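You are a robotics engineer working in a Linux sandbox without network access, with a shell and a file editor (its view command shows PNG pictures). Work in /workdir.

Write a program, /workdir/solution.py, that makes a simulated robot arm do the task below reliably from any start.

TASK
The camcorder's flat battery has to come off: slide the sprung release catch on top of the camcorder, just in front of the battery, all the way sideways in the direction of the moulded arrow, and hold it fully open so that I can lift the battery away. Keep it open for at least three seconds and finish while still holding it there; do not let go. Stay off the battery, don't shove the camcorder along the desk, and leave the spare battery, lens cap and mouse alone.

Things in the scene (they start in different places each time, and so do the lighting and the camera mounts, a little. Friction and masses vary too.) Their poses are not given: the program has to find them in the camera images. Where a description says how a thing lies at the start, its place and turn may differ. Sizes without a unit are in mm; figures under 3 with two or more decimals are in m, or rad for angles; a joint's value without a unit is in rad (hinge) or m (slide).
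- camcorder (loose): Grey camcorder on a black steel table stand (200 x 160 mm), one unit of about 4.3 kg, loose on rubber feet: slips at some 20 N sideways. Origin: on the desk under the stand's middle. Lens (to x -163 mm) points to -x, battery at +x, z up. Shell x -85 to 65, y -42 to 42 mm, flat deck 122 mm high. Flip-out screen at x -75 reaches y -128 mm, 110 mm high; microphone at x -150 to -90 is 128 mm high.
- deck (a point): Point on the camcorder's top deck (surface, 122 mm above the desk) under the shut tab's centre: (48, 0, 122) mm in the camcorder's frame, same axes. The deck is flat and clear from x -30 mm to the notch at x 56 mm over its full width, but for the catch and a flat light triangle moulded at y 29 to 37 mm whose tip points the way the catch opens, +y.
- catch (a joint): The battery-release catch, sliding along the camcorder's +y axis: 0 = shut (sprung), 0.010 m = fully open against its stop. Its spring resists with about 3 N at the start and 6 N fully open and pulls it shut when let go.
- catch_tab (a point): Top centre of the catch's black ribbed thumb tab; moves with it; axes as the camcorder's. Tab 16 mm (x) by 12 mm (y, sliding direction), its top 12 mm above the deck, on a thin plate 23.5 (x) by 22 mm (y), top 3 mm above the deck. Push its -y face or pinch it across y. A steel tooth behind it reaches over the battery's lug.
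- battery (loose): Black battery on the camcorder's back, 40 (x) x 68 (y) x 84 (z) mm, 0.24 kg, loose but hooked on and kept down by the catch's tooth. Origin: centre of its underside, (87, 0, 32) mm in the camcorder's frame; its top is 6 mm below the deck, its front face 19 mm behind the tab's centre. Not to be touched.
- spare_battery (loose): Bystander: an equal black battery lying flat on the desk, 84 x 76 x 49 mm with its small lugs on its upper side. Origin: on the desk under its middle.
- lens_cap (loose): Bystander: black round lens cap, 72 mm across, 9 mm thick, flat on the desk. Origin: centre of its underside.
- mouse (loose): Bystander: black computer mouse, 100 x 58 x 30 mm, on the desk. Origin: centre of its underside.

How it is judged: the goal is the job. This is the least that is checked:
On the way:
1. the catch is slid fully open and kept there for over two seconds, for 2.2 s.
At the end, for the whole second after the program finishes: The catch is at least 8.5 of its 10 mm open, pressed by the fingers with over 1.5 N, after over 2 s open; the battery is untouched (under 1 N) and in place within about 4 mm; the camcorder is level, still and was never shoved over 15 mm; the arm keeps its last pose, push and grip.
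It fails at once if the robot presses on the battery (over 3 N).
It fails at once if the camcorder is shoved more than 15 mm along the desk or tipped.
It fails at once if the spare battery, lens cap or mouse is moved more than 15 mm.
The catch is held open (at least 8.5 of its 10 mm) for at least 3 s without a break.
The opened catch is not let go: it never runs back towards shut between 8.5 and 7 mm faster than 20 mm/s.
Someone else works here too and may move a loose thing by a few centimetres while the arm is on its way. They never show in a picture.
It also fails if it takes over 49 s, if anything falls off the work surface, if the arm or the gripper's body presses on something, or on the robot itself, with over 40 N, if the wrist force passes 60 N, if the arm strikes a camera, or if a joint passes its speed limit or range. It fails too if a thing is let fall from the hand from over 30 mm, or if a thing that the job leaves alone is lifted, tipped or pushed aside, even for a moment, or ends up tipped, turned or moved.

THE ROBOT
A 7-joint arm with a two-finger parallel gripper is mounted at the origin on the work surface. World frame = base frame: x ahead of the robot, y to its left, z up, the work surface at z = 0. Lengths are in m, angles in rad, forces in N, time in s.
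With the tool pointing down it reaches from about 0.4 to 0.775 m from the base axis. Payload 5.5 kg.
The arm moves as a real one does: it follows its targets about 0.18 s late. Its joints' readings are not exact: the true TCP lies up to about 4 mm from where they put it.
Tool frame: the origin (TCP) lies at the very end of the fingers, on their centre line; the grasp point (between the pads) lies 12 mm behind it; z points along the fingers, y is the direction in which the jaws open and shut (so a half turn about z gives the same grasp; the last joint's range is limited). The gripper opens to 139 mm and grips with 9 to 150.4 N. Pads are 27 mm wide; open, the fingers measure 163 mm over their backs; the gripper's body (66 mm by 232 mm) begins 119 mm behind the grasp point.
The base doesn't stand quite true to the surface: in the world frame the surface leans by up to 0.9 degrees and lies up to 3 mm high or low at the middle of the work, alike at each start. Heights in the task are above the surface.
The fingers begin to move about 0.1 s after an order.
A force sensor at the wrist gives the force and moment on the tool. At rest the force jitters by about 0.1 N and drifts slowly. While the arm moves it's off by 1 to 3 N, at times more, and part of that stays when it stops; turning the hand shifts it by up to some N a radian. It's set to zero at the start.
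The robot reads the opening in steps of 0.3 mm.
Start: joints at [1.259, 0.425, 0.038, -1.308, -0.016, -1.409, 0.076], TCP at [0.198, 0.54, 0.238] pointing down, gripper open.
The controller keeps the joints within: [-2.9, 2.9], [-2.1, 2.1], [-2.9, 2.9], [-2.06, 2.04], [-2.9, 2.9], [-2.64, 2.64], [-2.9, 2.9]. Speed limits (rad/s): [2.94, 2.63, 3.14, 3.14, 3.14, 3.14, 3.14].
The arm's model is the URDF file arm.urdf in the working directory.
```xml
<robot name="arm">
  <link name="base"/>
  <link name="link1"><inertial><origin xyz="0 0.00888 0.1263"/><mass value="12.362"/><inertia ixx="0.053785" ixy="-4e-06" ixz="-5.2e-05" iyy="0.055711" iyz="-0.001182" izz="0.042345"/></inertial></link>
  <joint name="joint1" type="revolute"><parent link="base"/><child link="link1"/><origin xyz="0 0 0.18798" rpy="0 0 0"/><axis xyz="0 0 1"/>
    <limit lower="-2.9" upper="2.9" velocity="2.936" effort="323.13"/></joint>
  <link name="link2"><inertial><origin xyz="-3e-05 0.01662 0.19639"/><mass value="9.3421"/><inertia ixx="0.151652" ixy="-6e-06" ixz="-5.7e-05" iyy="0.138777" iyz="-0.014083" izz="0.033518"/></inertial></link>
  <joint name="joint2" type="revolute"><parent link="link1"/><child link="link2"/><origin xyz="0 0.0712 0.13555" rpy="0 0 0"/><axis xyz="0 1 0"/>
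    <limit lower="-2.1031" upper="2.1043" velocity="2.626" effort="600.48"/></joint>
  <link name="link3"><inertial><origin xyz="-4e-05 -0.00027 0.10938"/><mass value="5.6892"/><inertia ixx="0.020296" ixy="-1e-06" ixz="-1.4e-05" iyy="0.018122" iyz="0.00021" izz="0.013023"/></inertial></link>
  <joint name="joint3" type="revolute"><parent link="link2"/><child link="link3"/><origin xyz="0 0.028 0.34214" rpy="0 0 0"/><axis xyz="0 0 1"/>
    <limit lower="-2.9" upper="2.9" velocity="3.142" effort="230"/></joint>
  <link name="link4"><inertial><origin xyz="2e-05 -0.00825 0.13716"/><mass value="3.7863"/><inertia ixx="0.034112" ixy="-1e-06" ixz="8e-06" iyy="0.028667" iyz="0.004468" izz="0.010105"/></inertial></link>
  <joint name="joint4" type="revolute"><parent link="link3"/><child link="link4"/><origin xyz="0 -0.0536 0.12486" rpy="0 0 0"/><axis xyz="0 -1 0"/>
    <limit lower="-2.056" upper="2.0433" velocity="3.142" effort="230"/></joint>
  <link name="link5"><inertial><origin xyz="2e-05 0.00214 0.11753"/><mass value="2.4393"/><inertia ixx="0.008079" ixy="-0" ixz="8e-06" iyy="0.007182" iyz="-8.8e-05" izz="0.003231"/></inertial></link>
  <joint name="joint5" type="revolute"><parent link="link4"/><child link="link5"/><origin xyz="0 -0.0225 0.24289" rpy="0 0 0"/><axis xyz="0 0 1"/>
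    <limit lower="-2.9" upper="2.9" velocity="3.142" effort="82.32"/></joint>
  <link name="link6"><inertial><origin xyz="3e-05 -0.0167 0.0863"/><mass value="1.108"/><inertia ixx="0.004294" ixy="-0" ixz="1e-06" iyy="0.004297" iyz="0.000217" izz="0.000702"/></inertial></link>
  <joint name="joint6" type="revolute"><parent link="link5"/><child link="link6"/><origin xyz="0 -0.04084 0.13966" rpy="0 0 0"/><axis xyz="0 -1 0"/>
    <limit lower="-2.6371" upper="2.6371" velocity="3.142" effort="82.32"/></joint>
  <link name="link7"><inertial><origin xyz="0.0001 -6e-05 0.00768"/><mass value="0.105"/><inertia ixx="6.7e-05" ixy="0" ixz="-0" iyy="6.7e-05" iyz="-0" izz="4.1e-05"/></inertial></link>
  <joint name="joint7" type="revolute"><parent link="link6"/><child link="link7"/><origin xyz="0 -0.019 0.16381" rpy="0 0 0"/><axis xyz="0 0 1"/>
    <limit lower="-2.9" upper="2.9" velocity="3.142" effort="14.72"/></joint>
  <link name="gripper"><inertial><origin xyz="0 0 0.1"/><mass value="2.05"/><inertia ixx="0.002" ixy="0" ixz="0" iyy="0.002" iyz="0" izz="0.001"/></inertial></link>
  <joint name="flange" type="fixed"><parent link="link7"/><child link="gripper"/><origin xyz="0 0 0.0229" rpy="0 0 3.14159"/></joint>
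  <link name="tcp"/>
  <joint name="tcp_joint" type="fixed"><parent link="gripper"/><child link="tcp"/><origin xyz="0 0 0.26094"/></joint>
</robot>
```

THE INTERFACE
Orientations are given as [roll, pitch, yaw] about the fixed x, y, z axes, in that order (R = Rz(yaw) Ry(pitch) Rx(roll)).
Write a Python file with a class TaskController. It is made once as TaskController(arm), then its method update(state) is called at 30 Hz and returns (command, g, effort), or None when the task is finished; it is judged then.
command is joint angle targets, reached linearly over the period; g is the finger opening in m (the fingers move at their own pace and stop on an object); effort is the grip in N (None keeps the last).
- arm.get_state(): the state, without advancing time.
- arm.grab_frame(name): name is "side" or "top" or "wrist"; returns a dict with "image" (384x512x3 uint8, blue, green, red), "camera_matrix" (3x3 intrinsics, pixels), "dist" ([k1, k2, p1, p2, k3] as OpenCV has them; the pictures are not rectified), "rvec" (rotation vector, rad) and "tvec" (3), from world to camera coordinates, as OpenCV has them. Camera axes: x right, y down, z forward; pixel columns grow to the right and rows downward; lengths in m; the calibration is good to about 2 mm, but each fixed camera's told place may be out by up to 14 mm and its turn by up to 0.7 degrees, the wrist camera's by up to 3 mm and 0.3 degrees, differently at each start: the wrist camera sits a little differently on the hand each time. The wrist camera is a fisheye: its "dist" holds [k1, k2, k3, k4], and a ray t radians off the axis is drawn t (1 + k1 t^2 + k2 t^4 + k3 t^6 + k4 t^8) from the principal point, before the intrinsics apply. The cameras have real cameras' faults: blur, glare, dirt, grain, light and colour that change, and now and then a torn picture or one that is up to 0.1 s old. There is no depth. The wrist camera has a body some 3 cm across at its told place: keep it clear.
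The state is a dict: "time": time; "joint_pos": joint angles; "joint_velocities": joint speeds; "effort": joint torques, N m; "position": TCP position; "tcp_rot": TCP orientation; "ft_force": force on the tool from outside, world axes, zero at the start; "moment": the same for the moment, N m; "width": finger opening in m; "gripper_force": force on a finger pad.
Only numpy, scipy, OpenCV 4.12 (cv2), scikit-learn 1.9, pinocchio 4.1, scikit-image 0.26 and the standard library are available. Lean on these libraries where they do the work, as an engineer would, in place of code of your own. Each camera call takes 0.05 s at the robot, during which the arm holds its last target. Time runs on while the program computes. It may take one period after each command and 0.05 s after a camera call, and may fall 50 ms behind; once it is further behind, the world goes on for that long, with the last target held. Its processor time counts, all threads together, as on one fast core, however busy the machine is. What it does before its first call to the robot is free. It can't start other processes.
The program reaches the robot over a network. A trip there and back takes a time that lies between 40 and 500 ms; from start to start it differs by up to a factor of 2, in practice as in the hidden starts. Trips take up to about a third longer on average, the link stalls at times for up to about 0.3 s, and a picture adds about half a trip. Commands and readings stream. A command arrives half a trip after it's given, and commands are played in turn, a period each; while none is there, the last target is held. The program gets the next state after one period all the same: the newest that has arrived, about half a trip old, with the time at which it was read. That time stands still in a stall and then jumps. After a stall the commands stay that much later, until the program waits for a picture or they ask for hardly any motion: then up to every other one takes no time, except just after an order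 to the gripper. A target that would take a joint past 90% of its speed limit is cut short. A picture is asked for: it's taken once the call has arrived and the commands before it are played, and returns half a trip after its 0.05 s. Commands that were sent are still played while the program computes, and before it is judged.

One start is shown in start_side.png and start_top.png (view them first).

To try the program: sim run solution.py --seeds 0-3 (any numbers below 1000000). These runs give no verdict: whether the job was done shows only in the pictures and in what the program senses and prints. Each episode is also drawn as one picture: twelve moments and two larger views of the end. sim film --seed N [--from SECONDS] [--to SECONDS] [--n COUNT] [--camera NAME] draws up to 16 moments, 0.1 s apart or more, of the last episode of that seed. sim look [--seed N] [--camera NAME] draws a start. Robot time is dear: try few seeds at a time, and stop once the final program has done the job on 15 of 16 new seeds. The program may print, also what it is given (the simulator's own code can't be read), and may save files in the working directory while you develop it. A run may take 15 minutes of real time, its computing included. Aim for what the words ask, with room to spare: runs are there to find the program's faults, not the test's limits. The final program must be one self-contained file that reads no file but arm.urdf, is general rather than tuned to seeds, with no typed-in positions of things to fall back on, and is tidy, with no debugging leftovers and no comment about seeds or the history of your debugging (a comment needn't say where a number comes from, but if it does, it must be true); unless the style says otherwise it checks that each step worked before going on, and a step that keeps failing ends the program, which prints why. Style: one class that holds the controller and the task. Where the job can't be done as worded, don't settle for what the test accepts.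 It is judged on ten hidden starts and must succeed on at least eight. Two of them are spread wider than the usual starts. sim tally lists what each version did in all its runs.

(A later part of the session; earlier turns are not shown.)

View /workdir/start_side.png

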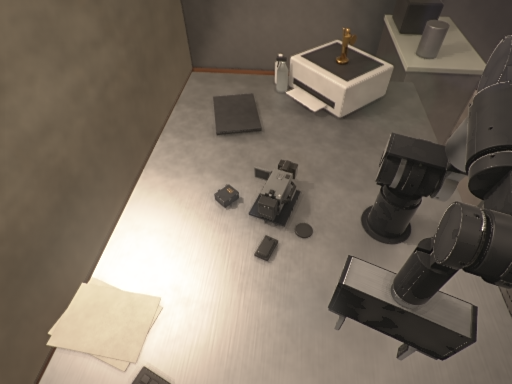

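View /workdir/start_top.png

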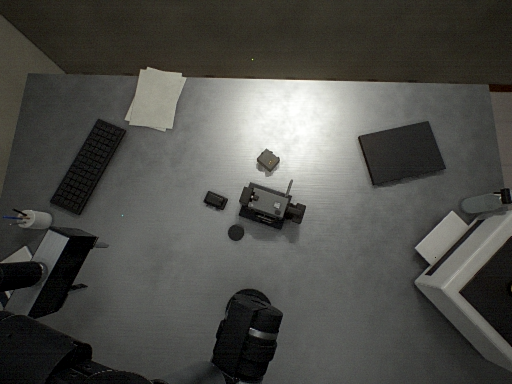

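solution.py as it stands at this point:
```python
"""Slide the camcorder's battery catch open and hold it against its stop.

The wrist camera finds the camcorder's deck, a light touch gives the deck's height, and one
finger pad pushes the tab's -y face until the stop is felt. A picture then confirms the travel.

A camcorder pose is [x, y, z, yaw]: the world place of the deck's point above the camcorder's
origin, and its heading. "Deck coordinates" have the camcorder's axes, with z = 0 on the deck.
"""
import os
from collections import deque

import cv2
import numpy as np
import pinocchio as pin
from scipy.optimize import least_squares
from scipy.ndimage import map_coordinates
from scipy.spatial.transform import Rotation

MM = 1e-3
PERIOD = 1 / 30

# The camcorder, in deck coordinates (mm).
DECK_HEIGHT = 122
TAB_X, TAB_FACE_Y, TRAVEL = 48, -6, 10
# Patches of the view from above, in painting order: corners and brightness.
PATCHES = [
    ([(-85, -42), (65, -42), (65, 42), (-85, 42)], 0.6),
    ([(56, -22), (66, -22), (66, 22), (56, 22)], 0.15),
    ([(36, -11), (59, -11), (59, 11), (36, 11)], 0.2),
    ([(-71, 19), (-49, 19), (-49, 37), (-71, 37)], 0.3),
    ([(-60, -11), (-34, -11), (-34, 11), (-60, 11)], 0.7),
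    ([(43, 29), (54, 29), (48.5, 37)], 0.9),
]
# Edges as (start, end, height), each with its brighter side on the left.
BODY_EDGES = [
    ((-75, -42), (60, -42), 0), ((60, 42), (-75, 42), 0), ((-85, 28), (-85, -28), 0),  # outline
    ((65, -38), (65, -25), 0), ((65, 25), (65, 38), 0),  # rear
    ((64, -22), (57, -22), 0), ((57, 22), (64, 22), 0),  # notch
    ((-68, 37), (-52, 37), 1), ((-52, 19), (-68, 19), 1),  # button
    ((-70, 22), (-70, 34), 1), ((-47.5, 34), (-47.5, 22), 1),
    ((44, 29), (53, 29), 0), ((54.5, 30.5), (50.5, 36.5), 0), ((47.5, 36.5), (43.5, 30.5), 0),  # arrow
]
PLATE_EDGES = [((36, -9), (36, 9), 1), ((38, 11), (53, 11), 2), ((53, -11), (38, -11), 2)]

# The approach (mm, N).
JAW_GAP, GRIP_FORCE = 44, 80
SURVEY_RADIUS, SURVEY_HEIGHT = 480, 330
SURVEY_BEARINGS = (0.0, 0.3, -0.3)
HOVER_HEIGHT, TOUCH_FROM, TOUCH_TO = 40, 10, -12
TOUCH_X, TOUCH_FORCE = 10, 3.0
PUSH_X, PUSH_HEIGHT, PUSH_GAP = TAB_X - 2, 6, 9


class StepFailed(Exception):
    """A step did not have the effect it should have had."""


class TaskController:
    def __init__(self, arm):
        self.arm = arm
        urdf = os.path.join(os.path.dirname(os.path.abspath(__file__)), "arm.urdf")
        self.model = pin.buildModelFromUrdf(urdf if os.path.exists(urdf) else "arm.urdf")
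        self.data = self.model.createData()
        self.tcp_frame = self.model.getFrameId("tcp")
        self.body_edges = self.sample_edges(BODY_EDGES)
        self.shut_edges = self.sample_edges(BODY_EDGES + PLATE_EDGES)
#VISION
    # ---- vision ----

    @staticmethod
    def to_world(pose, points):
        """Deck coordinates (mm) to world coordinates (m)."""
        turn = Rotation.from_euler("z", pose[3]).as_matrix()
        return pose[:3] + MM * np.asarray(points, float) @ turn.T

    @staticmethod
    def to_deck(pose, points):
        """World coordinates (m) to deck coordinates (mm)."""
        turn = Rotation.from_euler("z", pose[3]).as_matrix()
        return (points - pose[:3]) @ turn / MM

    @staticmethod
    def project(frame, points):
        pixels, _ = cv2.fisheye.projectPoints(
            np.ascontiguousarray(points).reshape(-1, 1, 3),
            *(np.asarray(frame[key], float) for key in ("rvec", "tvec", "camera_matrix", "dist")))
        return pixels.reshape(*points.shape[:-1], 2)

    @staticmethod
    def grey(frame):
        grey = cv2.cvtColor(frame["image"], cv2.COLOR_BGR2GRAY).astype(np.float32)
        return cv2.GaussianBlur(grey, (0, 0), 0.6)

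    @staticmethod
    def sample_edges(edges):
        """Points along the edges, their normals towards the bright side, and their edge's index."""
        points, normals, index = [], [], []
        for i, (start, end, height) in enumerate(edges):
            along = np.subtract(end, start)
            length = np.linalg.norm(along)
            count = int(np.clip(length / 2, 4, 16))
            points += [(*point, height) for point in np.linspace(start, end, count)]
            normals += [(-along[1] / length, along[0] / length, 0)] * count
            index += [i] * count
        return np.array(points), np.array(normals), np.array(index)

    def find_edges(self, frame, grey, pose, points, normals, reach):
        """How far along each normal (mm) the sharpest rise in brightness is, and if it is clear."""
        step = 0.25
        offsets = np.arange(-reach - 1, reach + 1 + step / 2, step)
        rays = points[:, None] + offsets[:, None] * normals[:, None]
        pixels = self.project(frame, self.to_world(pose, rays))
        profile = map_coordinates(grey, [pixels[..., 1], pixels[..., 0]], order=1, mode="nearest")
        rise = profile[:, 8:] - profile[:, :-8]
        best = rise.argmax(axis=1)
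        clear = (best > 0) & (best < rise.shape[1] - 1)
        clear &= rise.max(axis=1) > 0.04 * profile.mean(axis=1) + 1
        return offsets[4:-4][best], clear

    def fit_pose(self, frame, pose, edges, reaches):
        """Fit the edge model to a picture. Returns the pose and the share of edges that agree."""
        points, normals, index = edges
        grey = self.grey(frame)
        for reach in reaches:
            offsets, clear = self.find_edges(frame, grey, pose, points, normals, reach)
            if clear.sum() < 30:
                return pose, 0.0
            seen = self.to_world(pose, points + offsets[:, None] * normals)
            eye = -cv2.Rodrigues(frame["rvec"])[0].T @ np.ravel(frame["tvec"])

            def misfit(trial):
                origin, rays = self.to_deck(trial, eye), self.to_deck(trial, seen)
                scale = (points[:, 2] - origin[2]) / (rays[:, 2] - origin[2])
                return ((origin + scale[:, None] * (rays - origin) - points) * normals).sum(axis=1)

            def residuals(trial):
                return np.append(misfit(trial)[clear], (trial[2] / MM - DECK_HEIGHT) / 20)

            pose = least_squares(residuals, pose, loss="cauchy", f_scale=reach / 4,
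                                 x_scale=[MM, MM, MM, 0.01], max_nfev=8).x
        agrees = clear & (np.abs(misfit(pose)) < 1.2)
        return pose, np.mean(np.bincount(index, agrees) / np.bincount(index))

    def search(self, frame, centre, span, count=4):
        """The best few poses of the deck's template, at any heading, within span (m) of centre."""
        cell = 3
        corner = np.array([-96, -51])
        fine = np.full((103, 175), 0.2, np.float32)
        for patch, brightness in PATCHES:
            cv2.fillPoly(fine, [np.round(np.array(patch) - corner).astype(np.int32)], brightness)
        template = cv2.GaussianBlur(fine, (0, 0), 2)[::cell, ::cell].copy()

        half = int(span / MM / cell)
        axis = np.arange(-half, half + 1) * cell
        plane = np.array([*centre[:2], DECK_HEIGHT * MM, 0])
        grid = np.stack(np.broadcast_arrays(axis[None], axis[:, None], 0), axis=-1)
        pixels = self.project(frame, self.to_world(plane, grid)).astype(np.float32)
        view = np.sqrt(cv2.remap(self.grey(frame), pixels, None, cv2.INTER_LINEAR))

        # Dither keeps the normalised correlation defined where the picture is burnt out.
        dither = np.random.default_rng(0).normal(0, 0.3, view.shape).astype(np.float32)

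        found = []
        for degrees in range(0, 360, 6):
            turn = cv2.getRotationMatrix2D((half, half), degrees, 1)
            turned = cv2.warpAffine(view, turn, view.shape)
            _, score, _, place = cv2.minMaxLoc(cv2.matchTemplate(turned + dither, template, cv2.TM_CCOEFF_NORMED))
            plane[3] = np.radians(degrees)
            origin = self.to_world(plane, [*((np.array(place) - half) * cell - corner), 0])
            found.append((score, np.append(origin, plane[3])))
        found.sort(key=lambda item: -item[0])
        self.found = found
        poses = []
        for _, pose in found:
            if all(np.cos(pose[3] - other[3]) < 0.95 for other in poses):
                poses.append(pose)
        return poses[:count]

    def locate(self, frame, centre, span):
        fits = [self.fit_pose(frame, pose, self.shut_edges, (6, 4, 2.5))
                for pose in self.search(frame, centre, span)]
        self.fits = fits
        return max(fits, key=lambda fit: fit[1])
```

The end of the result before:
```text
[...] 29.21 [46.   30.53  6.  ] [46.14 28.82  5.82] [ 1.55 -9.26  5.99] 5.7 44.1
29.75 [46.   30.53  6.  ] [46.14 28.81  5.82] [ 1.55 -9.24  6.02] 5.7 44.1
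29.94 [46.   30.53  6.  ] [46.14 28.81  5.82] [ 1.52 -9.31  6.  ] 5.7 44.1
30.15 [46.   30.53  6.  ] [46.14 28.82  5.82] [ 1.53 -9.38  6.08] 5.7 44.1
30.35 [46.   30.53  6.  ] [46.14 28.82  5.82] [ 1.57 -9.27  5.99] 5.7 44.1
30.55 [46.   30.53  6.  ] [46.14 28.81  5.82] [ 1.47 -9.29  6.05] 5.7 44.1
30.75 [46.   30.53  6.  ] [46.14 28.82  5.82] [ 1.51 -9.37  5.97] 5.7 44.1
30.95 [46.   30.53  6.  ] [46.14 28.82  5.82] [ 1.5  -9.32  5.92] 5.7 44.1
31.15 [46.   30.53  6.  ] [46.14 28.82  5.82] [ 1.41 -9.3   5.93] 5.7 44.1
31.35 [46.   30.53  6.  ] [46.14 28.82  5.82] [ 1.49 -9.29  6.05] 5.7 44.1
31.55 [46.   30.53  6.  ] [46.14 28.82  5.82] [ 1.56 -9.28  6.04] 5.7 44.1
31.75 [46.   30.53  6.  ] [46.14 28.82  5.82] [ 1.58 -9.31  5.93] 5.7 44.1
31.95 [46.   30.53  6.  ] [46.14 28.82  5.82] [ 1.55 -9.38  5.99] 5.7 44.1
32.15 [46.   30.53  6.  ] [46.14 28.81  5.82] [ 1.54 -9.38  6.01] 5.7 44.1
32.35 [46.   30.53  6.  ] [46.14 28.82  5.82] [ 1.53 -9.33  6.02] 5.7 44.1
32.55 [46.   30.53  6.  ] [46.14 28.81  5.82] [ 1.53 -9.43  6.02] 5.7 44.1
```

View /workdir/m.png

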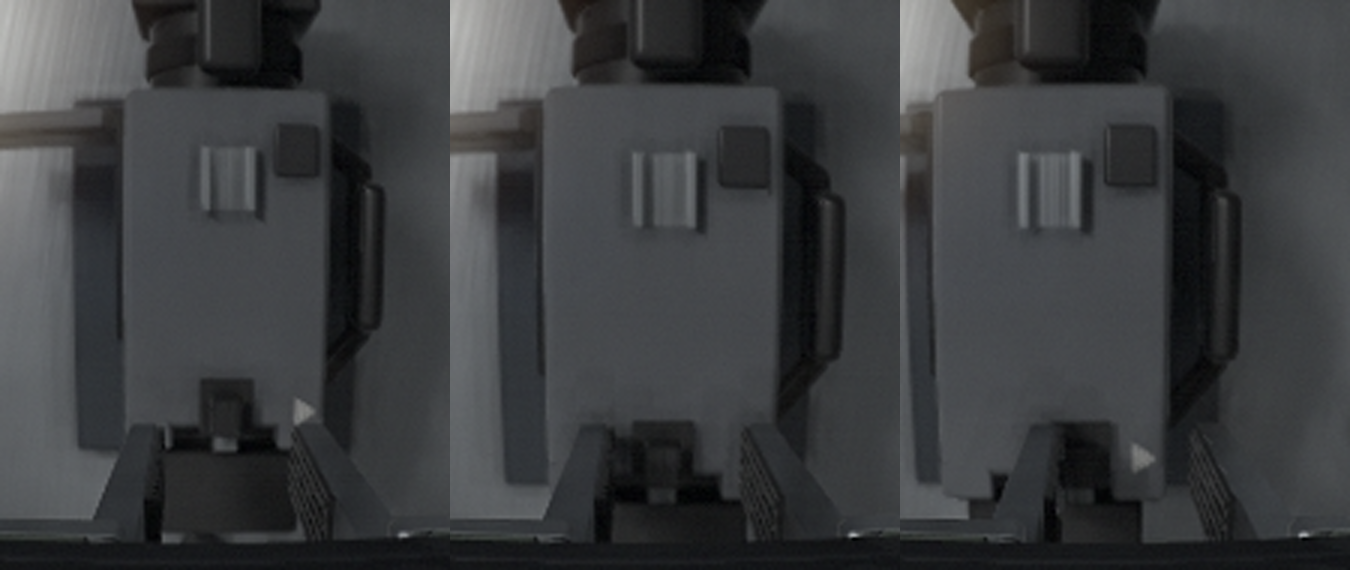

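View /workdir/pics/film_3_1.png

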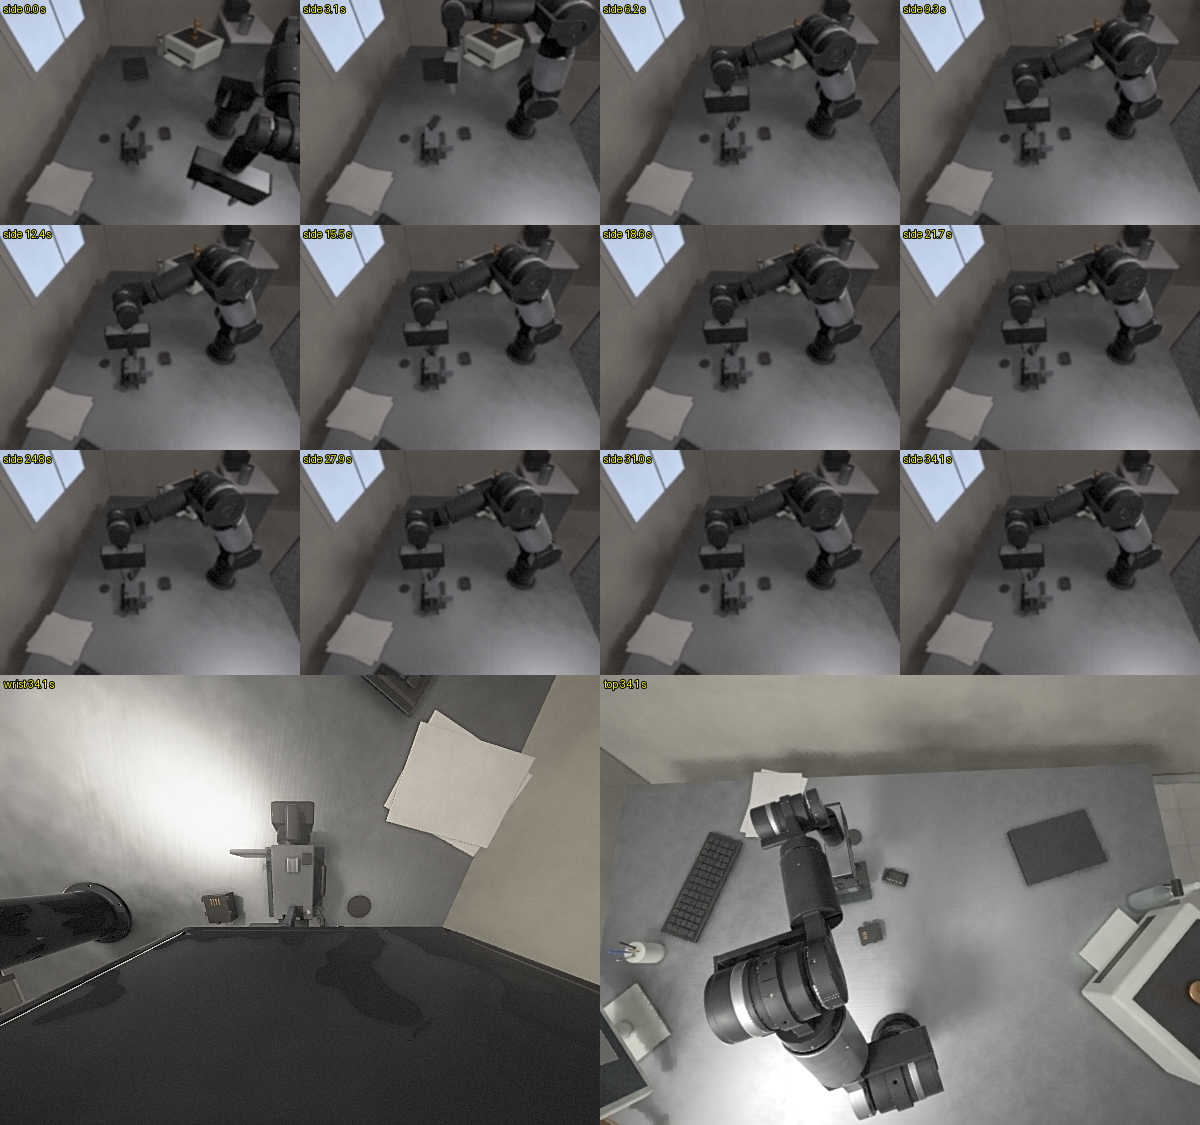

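```bash
cd /workdir; cat > dev/mk.py <<'E'
s=open('solution.py').read()
head=s[:s.index('# The approach (mm, N).')].replace('from collections import deque\n','')
vis=s[s.index('    # ---- vision ----'):s.index('    def locate(')].replace('        self.found = found\n','')
mid='''GOOD_FIT = 0.5  # share of the edges that must be found where the model has them

# The approach (mm, N, rad, s). Places over the camcorder are the TCP's, in deck coordinates.
JAW_GAP, GRIP_FORCE = 44, 80
SURVEY_RADIUS, SURVEY_HEIGHT, SURVEY_BEARINGS = 480, 330, (0.0, 0.35, -0.35)
HOVER = (70, 15, 40)  # the fingers hide none of the deck from here
ABOVE_TOUCH = (3, 0, 9)  # both fingertips over bare deck
TOUCH_DEPTH, TOUCH_SPEED, TOUCH_FORCE = 18, 2.5, 2.0
PUSH_GAP = 9
READY = (TAB_X - 2, TAB_FACE_Y - PUSH_GAP + JAW_GAP / 2, 6)  # above the plate, below the tab's top
PUSH_SPEED, CREEP_SPEED = 4.0, 1.5
CONTACT_FORCE, STOP_FORCE, FIRM_FORCE, BUMP_FORCE, FORCE_LIMIT = 1.5, 8.0, 10.0, 8.0, 14.0
MOVED = 3  # a larger change between two looks means the camcorder was moved
HOLD_TIME, LAST_START, ATTEMPTS = 4.0, 28.0, 4


class StepFailed(Exception):
    """A step did not have the effect it should have had."""


class TaskController:
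    """Each step is a generator that yields once per control period."""

    def __init__(self, arm):
        self.arm = arm
        urdf = os.path.join(os.path.dirname(os.path.abspath(__file__)), "arm.urdf")
        self.model = pin.buildModelFromUrdf(urdf if os.path.exists(urdf) else "arm.urdf")
        self.data = self.model.createData()
        self.tcp_frame = self.model.getFrameId("tcp")
        self.body_edges = self.sample_edges(BODY_EDGES)
        self.shut_edges = self.sample_edges(BODY_EDGES + PLATE_EDGES)

        self.state = arm.get_state()
        self.fresh = True  # whether the state is newer than the one before it
        self.joints = np.array(self.state["joint_pos"], float)
        self.target = np.array(self.state["position"], float)
        self.yaw = self.state["tcp_rot"][2]
        self.force_zero = np.zeros(3)
        self.steps = self.task()

    def update(self, state):
        self.fresh = state["time"] > self.state["time"]
        self.state = state
        try:
            next(self.steps)
        except StopIteration:
            return None
        except StepFailed as failure:
            print(f"Stopped: {failure}.")
            return None
        return self.joints.copy(), JAW_GAP * MM, GRIP_FORCE

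    # ---- the task ----

    def task(self):
        pose = None
        for attempt in range(1, ATTEMPTS + 1):
            try:
                if pose is None:
                    pose = yield from self.survey()
                pose = yield from self.hover_over(pose)
                deck = yield from self.touch_deck(pose)
                yield from self.line_up(pose, deck)
                contact = yield from self.open_catch(deck)
                break
            except StepFailed as failure:
                print(f"Attempt {attempt}: {failure}.")
                yield from self.rise()
                if self.state["time"] > LAST_START:
                    raise StepFailed("no time for another attempt")
                pose = None if pose is None else (yield from self.look(pose))
        else:
            raise StepFailed("every attempt failed")
        yield from self.hold_open(pose, contact)

    def survey(self):
        """Find the camcorder from high above the desk."""
        for bearing in SURVEY_BEARINGS:
            outward = np.array([np.cos(bearing), np.sin(bearing), 0])
            yield from self.travel(MM * (SURVEY_RADIUS * outward + [0, 0, SURVEY_HEIGHT]), bearing)
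            middle = np.append(0.6 * outward + [0, 0, DECK_HEIGHT * MM], 0)
            pose = yield from self.look(middle, span=0.5)
            if pose is not None:
                return pose
        raise StepFailed("the camcorder is not to be seen")

    def hover_over(self, pose):
        """Come to rest above the catch, camera on the lens side, and measure the pose from there."""
        for _ in range(3):
            level = np.array([pose[0], pose[1], DECK_HEIGHT * MM, pose[3]])
            yield from self.travel(self.to_world(level, HOVER), pose[3] + np.pi)
            before, pose = pose, (yield from self.look(pose))
            if pose is None:
                raise StepFailed("the camcorder is not under the hand")
            if self.shift(before, pose) < 5 * MOVED:
                return pose
        raise StepFailed("the camcorder keeps moving")

    def touch_deck(self, pose):
        """Feel for the deck. Returns the pose with the height at which the fingertips meet it."""
        yield from self.move_straight(self.to_world(pose, ABOVE_TOUCH), 1.3, pose[3] + np.pi)
        yield from self.check_unmoved(pose)
        yield from self.zero_force()
        floor = self.target[2] - TOUCH_DEPTH * MM
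        while self.force()[2] < TOUCH_FORCE and self.pad_force() < TOUCH_FORCE:
            if self.target[2] < floor:
                raise StepFailed("the deck was not felt")
            yield from self.creep([0, 0, -1], TOUCH_SPEED)
        deck = pose.copy()
        deck[2] = self.state["position"][2]
        clear = np.append(self.target[:2], deck[2] + READY[2] * MM)
        yield from self.move_straight(clear, 0.4, guarded=False)
        yield from self.settle()
        return deck

    def line_up(self, pose, deck):
        """Bring one pad opposite the tab's -y face."""
        yield from self.move_straight(self.to_world(deck, READY), 1.3)
        yield from self.check_unmoved(pose)

    def open_catch(self, deck):
        """Push the tab up to its stop. Returns the TCP's y (deck coordinates) at first contact."""
        yield from self.zero_force()
        while self.push_force(deck) < CONTACT_FORCE:
            if self.to_deck(deck, self.target)[1] > READY[1] + PUSH_GAP + 8:
                raise StepFailed("the tab was not felt")
            yield from self.creep(self.push_direction(deck), PUSH_SPEED)
        contact = self.tcp_y(deck)
        yield from self.press(deck, contact, STOP_FORCE)
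        if self.tcp_y(deck) - contact < TRAVEL - 1:
            yield from self.press(deck, contact, FIRM_FORCE)
        travel = self.tcp_y(deck) - contact
        if travel < TRAVEL - 3:
            while self.to_deck(deck, self.target)[1] > contact - 2:
                yield from self.creep(-self.push_direction(deck), PUSH_SPEED)
            raise StepFailed(f"the finger was blocked after {travel:.1f} mm")
        return contact

    def press(self, deck, contact, force):
        """Push on, slowly near the stop, until the force is reached or the travel is used up."""
        while self.push_force(deck) < force and -self.force() @ self.push_direction(deck) < FORCE_LIMIT:
            if self.tcp_y(deck) - contact > TRAVEL + 2:
                break
            ordered = self.to_deck(deck, self.target)[1] - contact
            speed = PUSH_SPEED if ordered < TRAVEL - 1 else CREEP_SPEED
            yield from self.creep(self.push_direction(deck), speed)
        yield from self.wait(0.4)

    def hold_open(self, pose, contact):
        """Keep the catch on its stop for the whole holding time, and confirm it by touch and sight."""
        for force in (STOP_FORCE, FIRM_FORCE):
            yield from self.press(pose, contact, force)
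            opening, shove = yield from self.see_opening(pose)
            since, weakest = self.state["time"], np.inf
            while self.state["time"] < since + HOLD_TIME:
                weakest = min(weakest, self.push_force(pose))
                yield
            travel = self.tcp_y(pose) - contact
            sight = "the pictures are unclear" if opening is None else (
                f"seen {opening:.1f} mm open, camcorder moved {shove:.1f} mm")
            report = f"pushed {travel:.1f} mm with at least {weakest:.1f} N; {sight}"
            on_stop = weakest > STOP_FORCE - 1 and travel > TRAVEL - 1
            if on_stop and (opening is None or opening > TRAVEL - 1.5):
                print(f"Holding the catch open: {report}.")
                return
        raise StepFailed(f"still holding the catch, but it is not confirmed fully open: {report}")

    def rise(self):
        """Go straight up, clear of the camcorder."""
        height = max(self.target[2], (DECK_HEIGHT + HOVER[2]) * MM)
        yield from self.move_straight(np.append(self.target[:2], height), 0.8, guarded=False)

    # ---- touch ----

    def zero_force(self):
        readings = []
        for _ in range(6):
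            readings.append(self.state["ft_force"])
            yield
        self.force_zero = np.mean(readings, axis=0)

    def force(self):
        return self.state["ft_force"] - self.force_zero

    def pad_force(self):
        """Force on the two pads together: the gripper reports their mean."""
        return 2 * self.state["gripper_force"]

    def push_force(self, pose):
        """The pad's reading, which does not drift; the wrist's if the pad is not what touches."""
        wrist = -self.force() @ self.push_direction(pose)
        return max(self.pad_force(), wrist - 3)

    @staticmethod
    def push_direction(pose):
        return np.array([-np.sin(pose[3]), np.cos(pose[3]), 0])

    def tcp_y(self, pose):
        return self.to_deck(pose, self.state["position"])[1]

    # ---- motion ----

    def solve_joints(self, position, yaw, guess):
        """Joints that put the tool there, pointing down, with joint 3 as in the guess; or None."""
        rotation = pin.rpy.rpyToMatrix(np.pi, 0, yaw)
        joints = guess.copy()
        for _ in range(50):
            jacobian = pin.computeFrameJacobian(self.model, self.data, joints, self.tcp_frame,
                                                pin.LOCAL_WORLD_ALIGNED)
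            tool = pin.updateFramePlacement(self.model, self.data, self.tcp_frame)
            error = np.append(position - tool.translation, pin.log3(rotation @ tool.rotation.T))
            if np.abs(error).max() < 1e-6:
                return joints
            jacobian[:, 2] = 0
            step = np.linalg.lstsq(jacobian, error, rcond=1e-4)[0]
            joints += step / max(1, np.abs(step).max() / 0.3)
        return None

    def within_limits(self, joints, margin):
        return joints is not None and np.all(np.abs(joints) < self.model.upperPositionLimit - margin)

    def aim(self, position, yaw):
        joints = self.solve_joints(position, yaw, self.joints)
        if not self.within_limits(joints, 0.02):
            raise StepFailed("the place is out of the arm's reach")
        self.joints, self.target, self.yaw = joints, position, yaw

    @staticmethod
    def ramp(seconds):
        """Minimum-jerk progress from 0 to 1, one value per period."""
        t = np.linspace(0, 1, int(seconds / PERIOD) + 1)[1:]
        return t ** 3 * (10 - 15 * t + 6 * t ** 2)

    def travel(self, position, yaw):
        """Free move in joint space. The elbow swings out if the last joint cannot turn far enough."""
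        for swing in (0, 0.3, -0.3, 0.6, -0.6):
            guess = np.array([np.arctan2(position[1], position[0]), 0.5, swing, -1.3, 0, -1.3, 0])
            goal = self.solve_joints(position, yaw, guess)
            if goal is not None:
                goal[6] = (goal[6] + np.pi) % (2 * np.pi) - np.pi
            if self.within_limits(goal, 0.15):
                break
        else:
            raise StepFailed("the place is out of the arm's reach")
        start = self.joints
        seconds = 0.6 + max(1.1 * np.abs(goal - start).max(), 4 * np.linalg.norm(position - self.target))
        for progress in self.ramp(seconds):
            self.joints = start + progress * (goal - start)
            yield
        self.target, self.yaw = position, yaw

    def move_straight(self, position, seconds, yaw=None, guarded=True):
        start, start_yaw = self.target, self.yaw
        turn = 0 if yaw is None else (yaw - start_yaw + np.pi) % (2 * np.pi) - np.pi
        self.force_zero = np.array(self.state["ft_force"])
        for progress in self.ramp(seconds):
            if guarded and max(np.linalg.norm(self.force()), self.pad_force()) > BUMP_FORCE:
                self.aim(np.array(self.state["position"]), self.yaw)
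                raise StepFailed("the fingers bumped into something")
            self.aim(start + progress * (position - start), start_yaw + progress * turn)
            yield

    def creep(self, direction, speed):
        """One period of slow motion (mm/s); none while the link stalls."""
        if self.fresh:
            self.aim(self.target + np.multiply(direction, speed * MM * PERIOD), self.yaw)
        yield

    def wait(self, seconds):
        for _ in range(round(seconds / PERIOD)):
            yield

    def settle(self):
        """Wait until the arm has caught up with its target."""
        for _ in range(round(2 / PERIOD)):
            if np.abs(self.state["joint_pos"] - self.joints).max() < 0.003:
                yield from self.wait(0.2)
                return
            yield
        raise StepFailed("the arm did not reach its target")

'''
tail='''    def shift(self, pose, other):
        """How far apart (mm) two poses put the tab or the deck's middle."""
        marks = [(TAB_X, 0, 0), (0, 0, 0)]
        return np.linalg.norm((self.to_world(pose, marks) - self.to_world(other, marks))[:, :2], axis=1).max() / MM

    def look(self, guess, span=0.2):
        """The camcorder's pose once two pictures agree on it, or None."""
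        yield from self.settle()
        seen = []
        for _ in range(4):
            frame = self.arm.grab_frame("wrist")
            pose, share = self.fit_pose(frame, seen[-1] if seen else guess, self.shut_edges)
            if share < SURE_FIT:
                fits = [self.fit_pose(frame, start, self.shut_edges) for start in self.search(frame, guess, span)]
                pose, share = max(fits + [(pose, share)], key=lambda fit: fit[1])
            yield
            if share >= GOOD_FIT:
                for other in seen:
                    if self.shift(pose, other) < 1.5:
                        return np.append((pose[:3] + other[:3]) / 2, pose[3])
                seen.append(pose)
        return None

    def check_unmoved(self, pose):
        now = yield from self.look(pose)
        if now is None or self.shift(pose, now) > MOVED:
            raise StepFailed("the camcorder is no longer seen where it was")

    def see_opening(self, start_pose):
        """The catch's opening and the camcorder's displacement (mm) as seen, or (None, None)."""
        points, normals, _ = self.sample_edges(PLATE_EDGES[1:2])
        middle = TRAVEL / 2 + 1
        results = []
        for _ in range(3):
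            frame = self.arm.grab_frame("wrist")
            pose, share = self.fit_pose(frame, start_pose, self.body_edges)
            offsets, clear = self.find_edges(frame, self.grey(frame), pose, points + [0, middle, 0], normals, 8)
            if share >= GOOD_FIT and clear.mean() > 0.5:
                results.append((middle + np.median(offsets[clear]), self.shift(start_pose, pose)))
            yield
        return np.median(results, axis=0) if results else (None, None)
'''
vis=vis.replace("def fit_pose(self, frame, pose, edges, reaches):","def fit_pose(self, frame, pose, edges):").replace("for reach in reaches:","for reach in (6, 4, 2.5):")
mid=mid.replace("GOOD_FIT = 0.5  # share of the edges that must be found where the model has them","GOOD_FIT, SURE_FIT = 0.5, 0.7  # share of the edges found where the model has them")
open('solution.py','w').write(head.rstrip('\n')+'\n'+mid+vis+tail)
E
cp solution.py dev/v0.py; python dev/mk.py
cat > dev/wrap.txt <<'E'

import pickle, time
Inner=TaskController
class Arm:
    def __init__(s,a): s.a=a; s.frames=[]
    def get_state(s): return s.a.get_state()
    def grab_frame(s,n):
        f=s.a.grab_frame(n); s.frames.append(dict(f,st=s.c.state)); return f
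class TaskController(Inner):
    def __init__(s,arm):
        a=Arm(arm); a.c=s; s.log=[]; s.looks=[]; super().__init__(a)
    def look(s,g,span=0.2):
        n=len(s.arm.frames); p=yield from super().look(g,span)
        s.looks.append((n,len(s.arm.frames),p)); print('look',round(s.state['time'],1),len(s.arm.frames)-n,None if p is None else p.round(4)); return p
    def touch_deck(s,p):
        d=yield from super().touch_deck(p); s.deck=d; print('deck',d[2].round(4),'vis-touch',round((p[2]-d[2])*1e3,1)); return d
    def open_catch(s,d):
        c=yield from super().open_catch(d); print('contact err',round(c-16,1), s.joints.round(2)); return c
    def update(s,st):
        r=super().update(st); s.log.append(dict(st,cmd=s.target.copy()))
        if r is None: pickle.dump(dict(log=s.log,frames=s.arm.frames,looks=s.looks,deck=getattr(s,'deck',None)),open(f'/workdir/data/r_{time.time_ns()}.pkl','wb'))
        return r
E
cat > dev/t4.py <<'E'
import solution as S,numpy as np
class A:
    def get_state(s): return dict(joint_pos=[1.259,.425,.038,-1.308,-.016,-1.409,.076],position=[.198,.54,.238],tcp_rot=[3.14,0,1.219],time=0)
for r in (.38,.42,.5,.6,.7,.77,.8):
  out=[]
  for yaw in range(-180,180,5):
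    T=S.TaskController(A())
    try:
        list(T.travel(np.array([.48,0,.33]),0)); zs=[]
        for _ in T.travel(np.array([r,0,.162]),np.radians(yaw)):
            S.pin.framesForwardKinematics(T.model,T.data,T.joints); zs.append(T.data.oMf[T.tcp_frame].translation[2])
        if abs(T.joints[2])>.01 or min(zs)<.16: out.append((yaw,round(T.joints[2],1),round(min(zs),3)))
    except S.StepFailed: out.append((yaw,'X'))
  print(r,len(out),out[:14])
E
python -m dev.t4 | sed 's/np.float64//g'; cat solution.py dev/wrap.txt > dbg.py; sim run dbg.py --seeds 2-5
```

```text
0.38 72 [(-180, 'X'), (-175, 'X'), (-170, 'X'), (-165, 'X'), (-160, (-0.6), (0.162)), (-155, (-0.6), (0.162)), (-150, (-0.6), (0.162)), (-145, (-0.6), (0.162)), (-140, (-0.6), (0.162)), (-135, (-0.6), (0.162)), (-130, (-0.6), (0.162)), (-125, (-0.6), (0.162)), (-120, (-0.6), (0.162)), (-115, (-0.6), (0.162))]
0.42 9 [(-180, 'X'), (-175, 'X'), (-170, 'X'), (-165, 'X'), (-160, (-0.6), (0.162)), (-155, (-0.3), (0.162)), (165, 'X'), (170, 'X'), (175, 'X')]
0.5 9 [(-180, 'X'), (-175, 'X'), (-170, 'X'), (-165, (-0.6), (0.162)), (-160, (-0.6), (0.162)), (-155, (-0.3), (0.162)), (165, (0.3), (0.162)), (170, (0.6), (0.162)), (175, 'X')]
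0.6 9 [(-180, 'X'), (-175, 'X'), (-170, 'X'), (-165, (-0.6), (0.162)), (-160, (-0.3), (0.162)), (-155, (-0.3), (0.162)), (165, (0.3), (0.162)), (170, (0.6), (0.162)), (175, 'X')]
0.7 9 [(-180, 'X'), (-175, 'X'), (-170, 'X'), (-165, (-0.6), (0.162)), (-160, (-0.3), (0.162)), (-155, (-0.3), (0.162)), (165, (0.3), (0.162)), (170, (0.6), (0.162)), (175, 'X')]
0.77 9 [(-180, 'X'), (-175, 'X'), (-170, 'X'), (-165, 'X'), (-160, (-0.6), (0.162)), (-155, (-0.3), (0.162)), (165, (0.3), (0.162)), (170, (0.6), (0.162)), (175, 'X')]
0.8 9 [(-180, 'X'), (-175, 'X'), (-170, 'X'), (-165, 'X'), (-160, 'X'), (-155, (-0.3), (0.162)), (165, (0.6), (0.162)), (170, 'X'), (175, 'X')]
seed 2: ran (27.77 s, 0.15 s of it while the program computed)
  peaks (forces smoothed over 0.04 s; joint_speed as a share of its limit): {'wrist_N': 1.16, 'joint_speed': 0.34}
  printed:
    look 3.8 2 [ 0.6266 -0.2089  0.1139  1.8976]
    look 6.2 2 [ 0.6244 -0.2044  0.1137  1.8951]
    look 8.5 4 None
    Attempt 1: the camcorder is no longer seen where it was.
    look 10.0 2 [ 0.6232 -0.2052  0.1073  1.892 ]
    look 11.6 2 [ 0.6245 -0.2044  0.114   1.8932]
    look 13.9 4 None
    Attempt 2: the camcorder is no longer seen where it was.
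    look 15.4 2 [ 0.6236 -0.2055  0.1086  1.8936]
    look 17.2 2 [ 0.6244 -0.2044  0.1143  1.8962]
    look 19.5 4 None
    Attempt 3: the camcorder is no longer seen where it was.
    look 21.0 2 [ 0.6236 -0.2055  0.1083  1.8931]
    look 22.6 2 [ 0.6245 -0.2045  0.1144  1.8953]
    look 24.9 4 None
    Attempt 4: the camcorder is no longer seen where it was.
    look 26.4 2 [ 0.6234 -0.2047  0.1095  1.893 ]
    Stopped: every attempt failed.
seed 3: ran (29.92 s, 0.68 s of it while the program computed)
  peaks (forces smoothed over 0.04 s; joint_speed as a share of its limit): {'wrist_N': 1.07, 'joint_speed': 0.44}
  printed:
    look 3.8 2 [ 0.4391 -0.0204  0.12    0.8843]
    look 7.8 2 [ 0.4405 -0.0197  0.1179  0.8813]
    look 10.1 4 None
    Attempt 1: the camcorder is no longer seen where it was.
    look 11.7 2 [ 0.4391 -0.0192  0.1162  0.882 ]
    look 13.4 2 [ 0.4404 -0.0197  0.118   0.8816]
    look 15.7 4 None
    Attempt 2: the camcorder is no longer seen where it was.
    look 17.2 2 [ 0.4392 -0.0191  0.116   0.8813]
    look 18.9 2 [ 0.4403 -0.0197  0.1182  0.8818]
    look 21.3 4 None
    Attempt 3: the camcorder is no longer seen where it was.
    look 22.9 2 [ 0.4394 -0.0188  0.1168  0.8828]
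    look 24.6 2 [ 0.4404 -0.0197  0.1182  0.8813]
    look 27.0 4 None
    Attempt 4: the camcorder is no longer seen where it was.
    look 28.6 2 [ 0.4393 -0.019   0.1166  0.8825]
    Stopped: every attempt failed.
seed 4: ran (28.84 s, 0.32 s of it while the program computed)
  peaks (forces smoothed over 0.04 s; joint_speed as a share of its limit): {'wrist_N': 1.06, 'joint_speed': 0.44}
  printed:
    look 3.9 2 [5.0680e-01 4.4000e-03 1.1210e-01 5.4915e+00]
    look 8.0 2 [5.058e-01 3.800e-03 1.141e-01 5.493e+00]
    look 10.2 4 None
    Attempt 1: the camcorder is no longer seen where it was.
    look 11.7 2 [5.0710e-01 4.8000e-03 1.1170e-01 5.4915e+00]
    look 13.2 2 [5.0590e-01 3.8000e-03 1.1430e-01 5.4917e+00]
    look 15.5 4 None
    Attempt 2: the camcorder is no longer seen where it was.
    look 16.9 2 [5.0710e-01 4.8000e-03 1.1190e-01 5.4908e+00]
    look 18.5 2 [5.0590e-01 3.9000e-03 1.1430e-01 5.4916e+00]
    look 20.7 4 None
    Attempt 3: the camcorder is no longer seen where it was.
    look 22.2 2 [5.0700e-01 4.8000e-03 1.1200e-01 5.4917e+00]
    look 23.8 2 [5.0590e-01 3.9000e-03 1.1450e-01 5.4916e+00]
    look 26.0 4 None
    Attempt 4: the camcorder is no longer seen where it was.
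    look 27.5 2 [5.0710e-01 4.8000e-03 1.1190e-01 5.4912e+00]
    Stopped: every attempt failed.
seed 5: ran (29.8 s, 0.62 s of it while the program computed)
  peaks (forces smoothed over 0.04 s; joint_speed as a share of its limit): {'wrist_N': 1.32, 'joint_speed': 0.38}
  printed:
    look 4.5 4 None
    look 6.5 2 [0.5354 0.0865 0.1148 2.0635]
    look 9.3 2 [0.5323 0.085  0.1161 2.061 ]
    look 11.6 4 None
    Attempt 1: the camcorder is no longer seen where it was.
    look 13.1 2 [0.5309 0.0847 0.1119 2.0666]
    look 14.6 2 [0.5323 0.0851 0.1159 2.0612]
    look 17.0 4 None
    Attempt 2: the camcorder is no longer seen where it was.
    look 18.5 2 [0.5311 0.0842 0.1121 2.067 ]
    look 20.1 2 [0.5323 0.085  0.1165 2.0626]
    look 22.3 4 None
    Attempt 3: the camcorder is no longer seen where it was.
    look 23.8 2 [0.5309 0.0847 0.1114 2.0661]
    look 25.4 2 [0.5323 0.085  0.1161 2.0614]
    look 27.6 4 None
    Attempt 4: the camcorder is no longer seen where it was.
    Stopped: no time for another attempt.
seed 2 drawn, picture: /workdir/pics/film_7_2.png
seed 3 drawn, picture: /workdir/pics/film_7_3.png
seed 4 drawn, picture: /workdir/pics/film_7_4.png
seed 5 drawn, picture: /workdir/pics/film_7_5.png
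4 run
```

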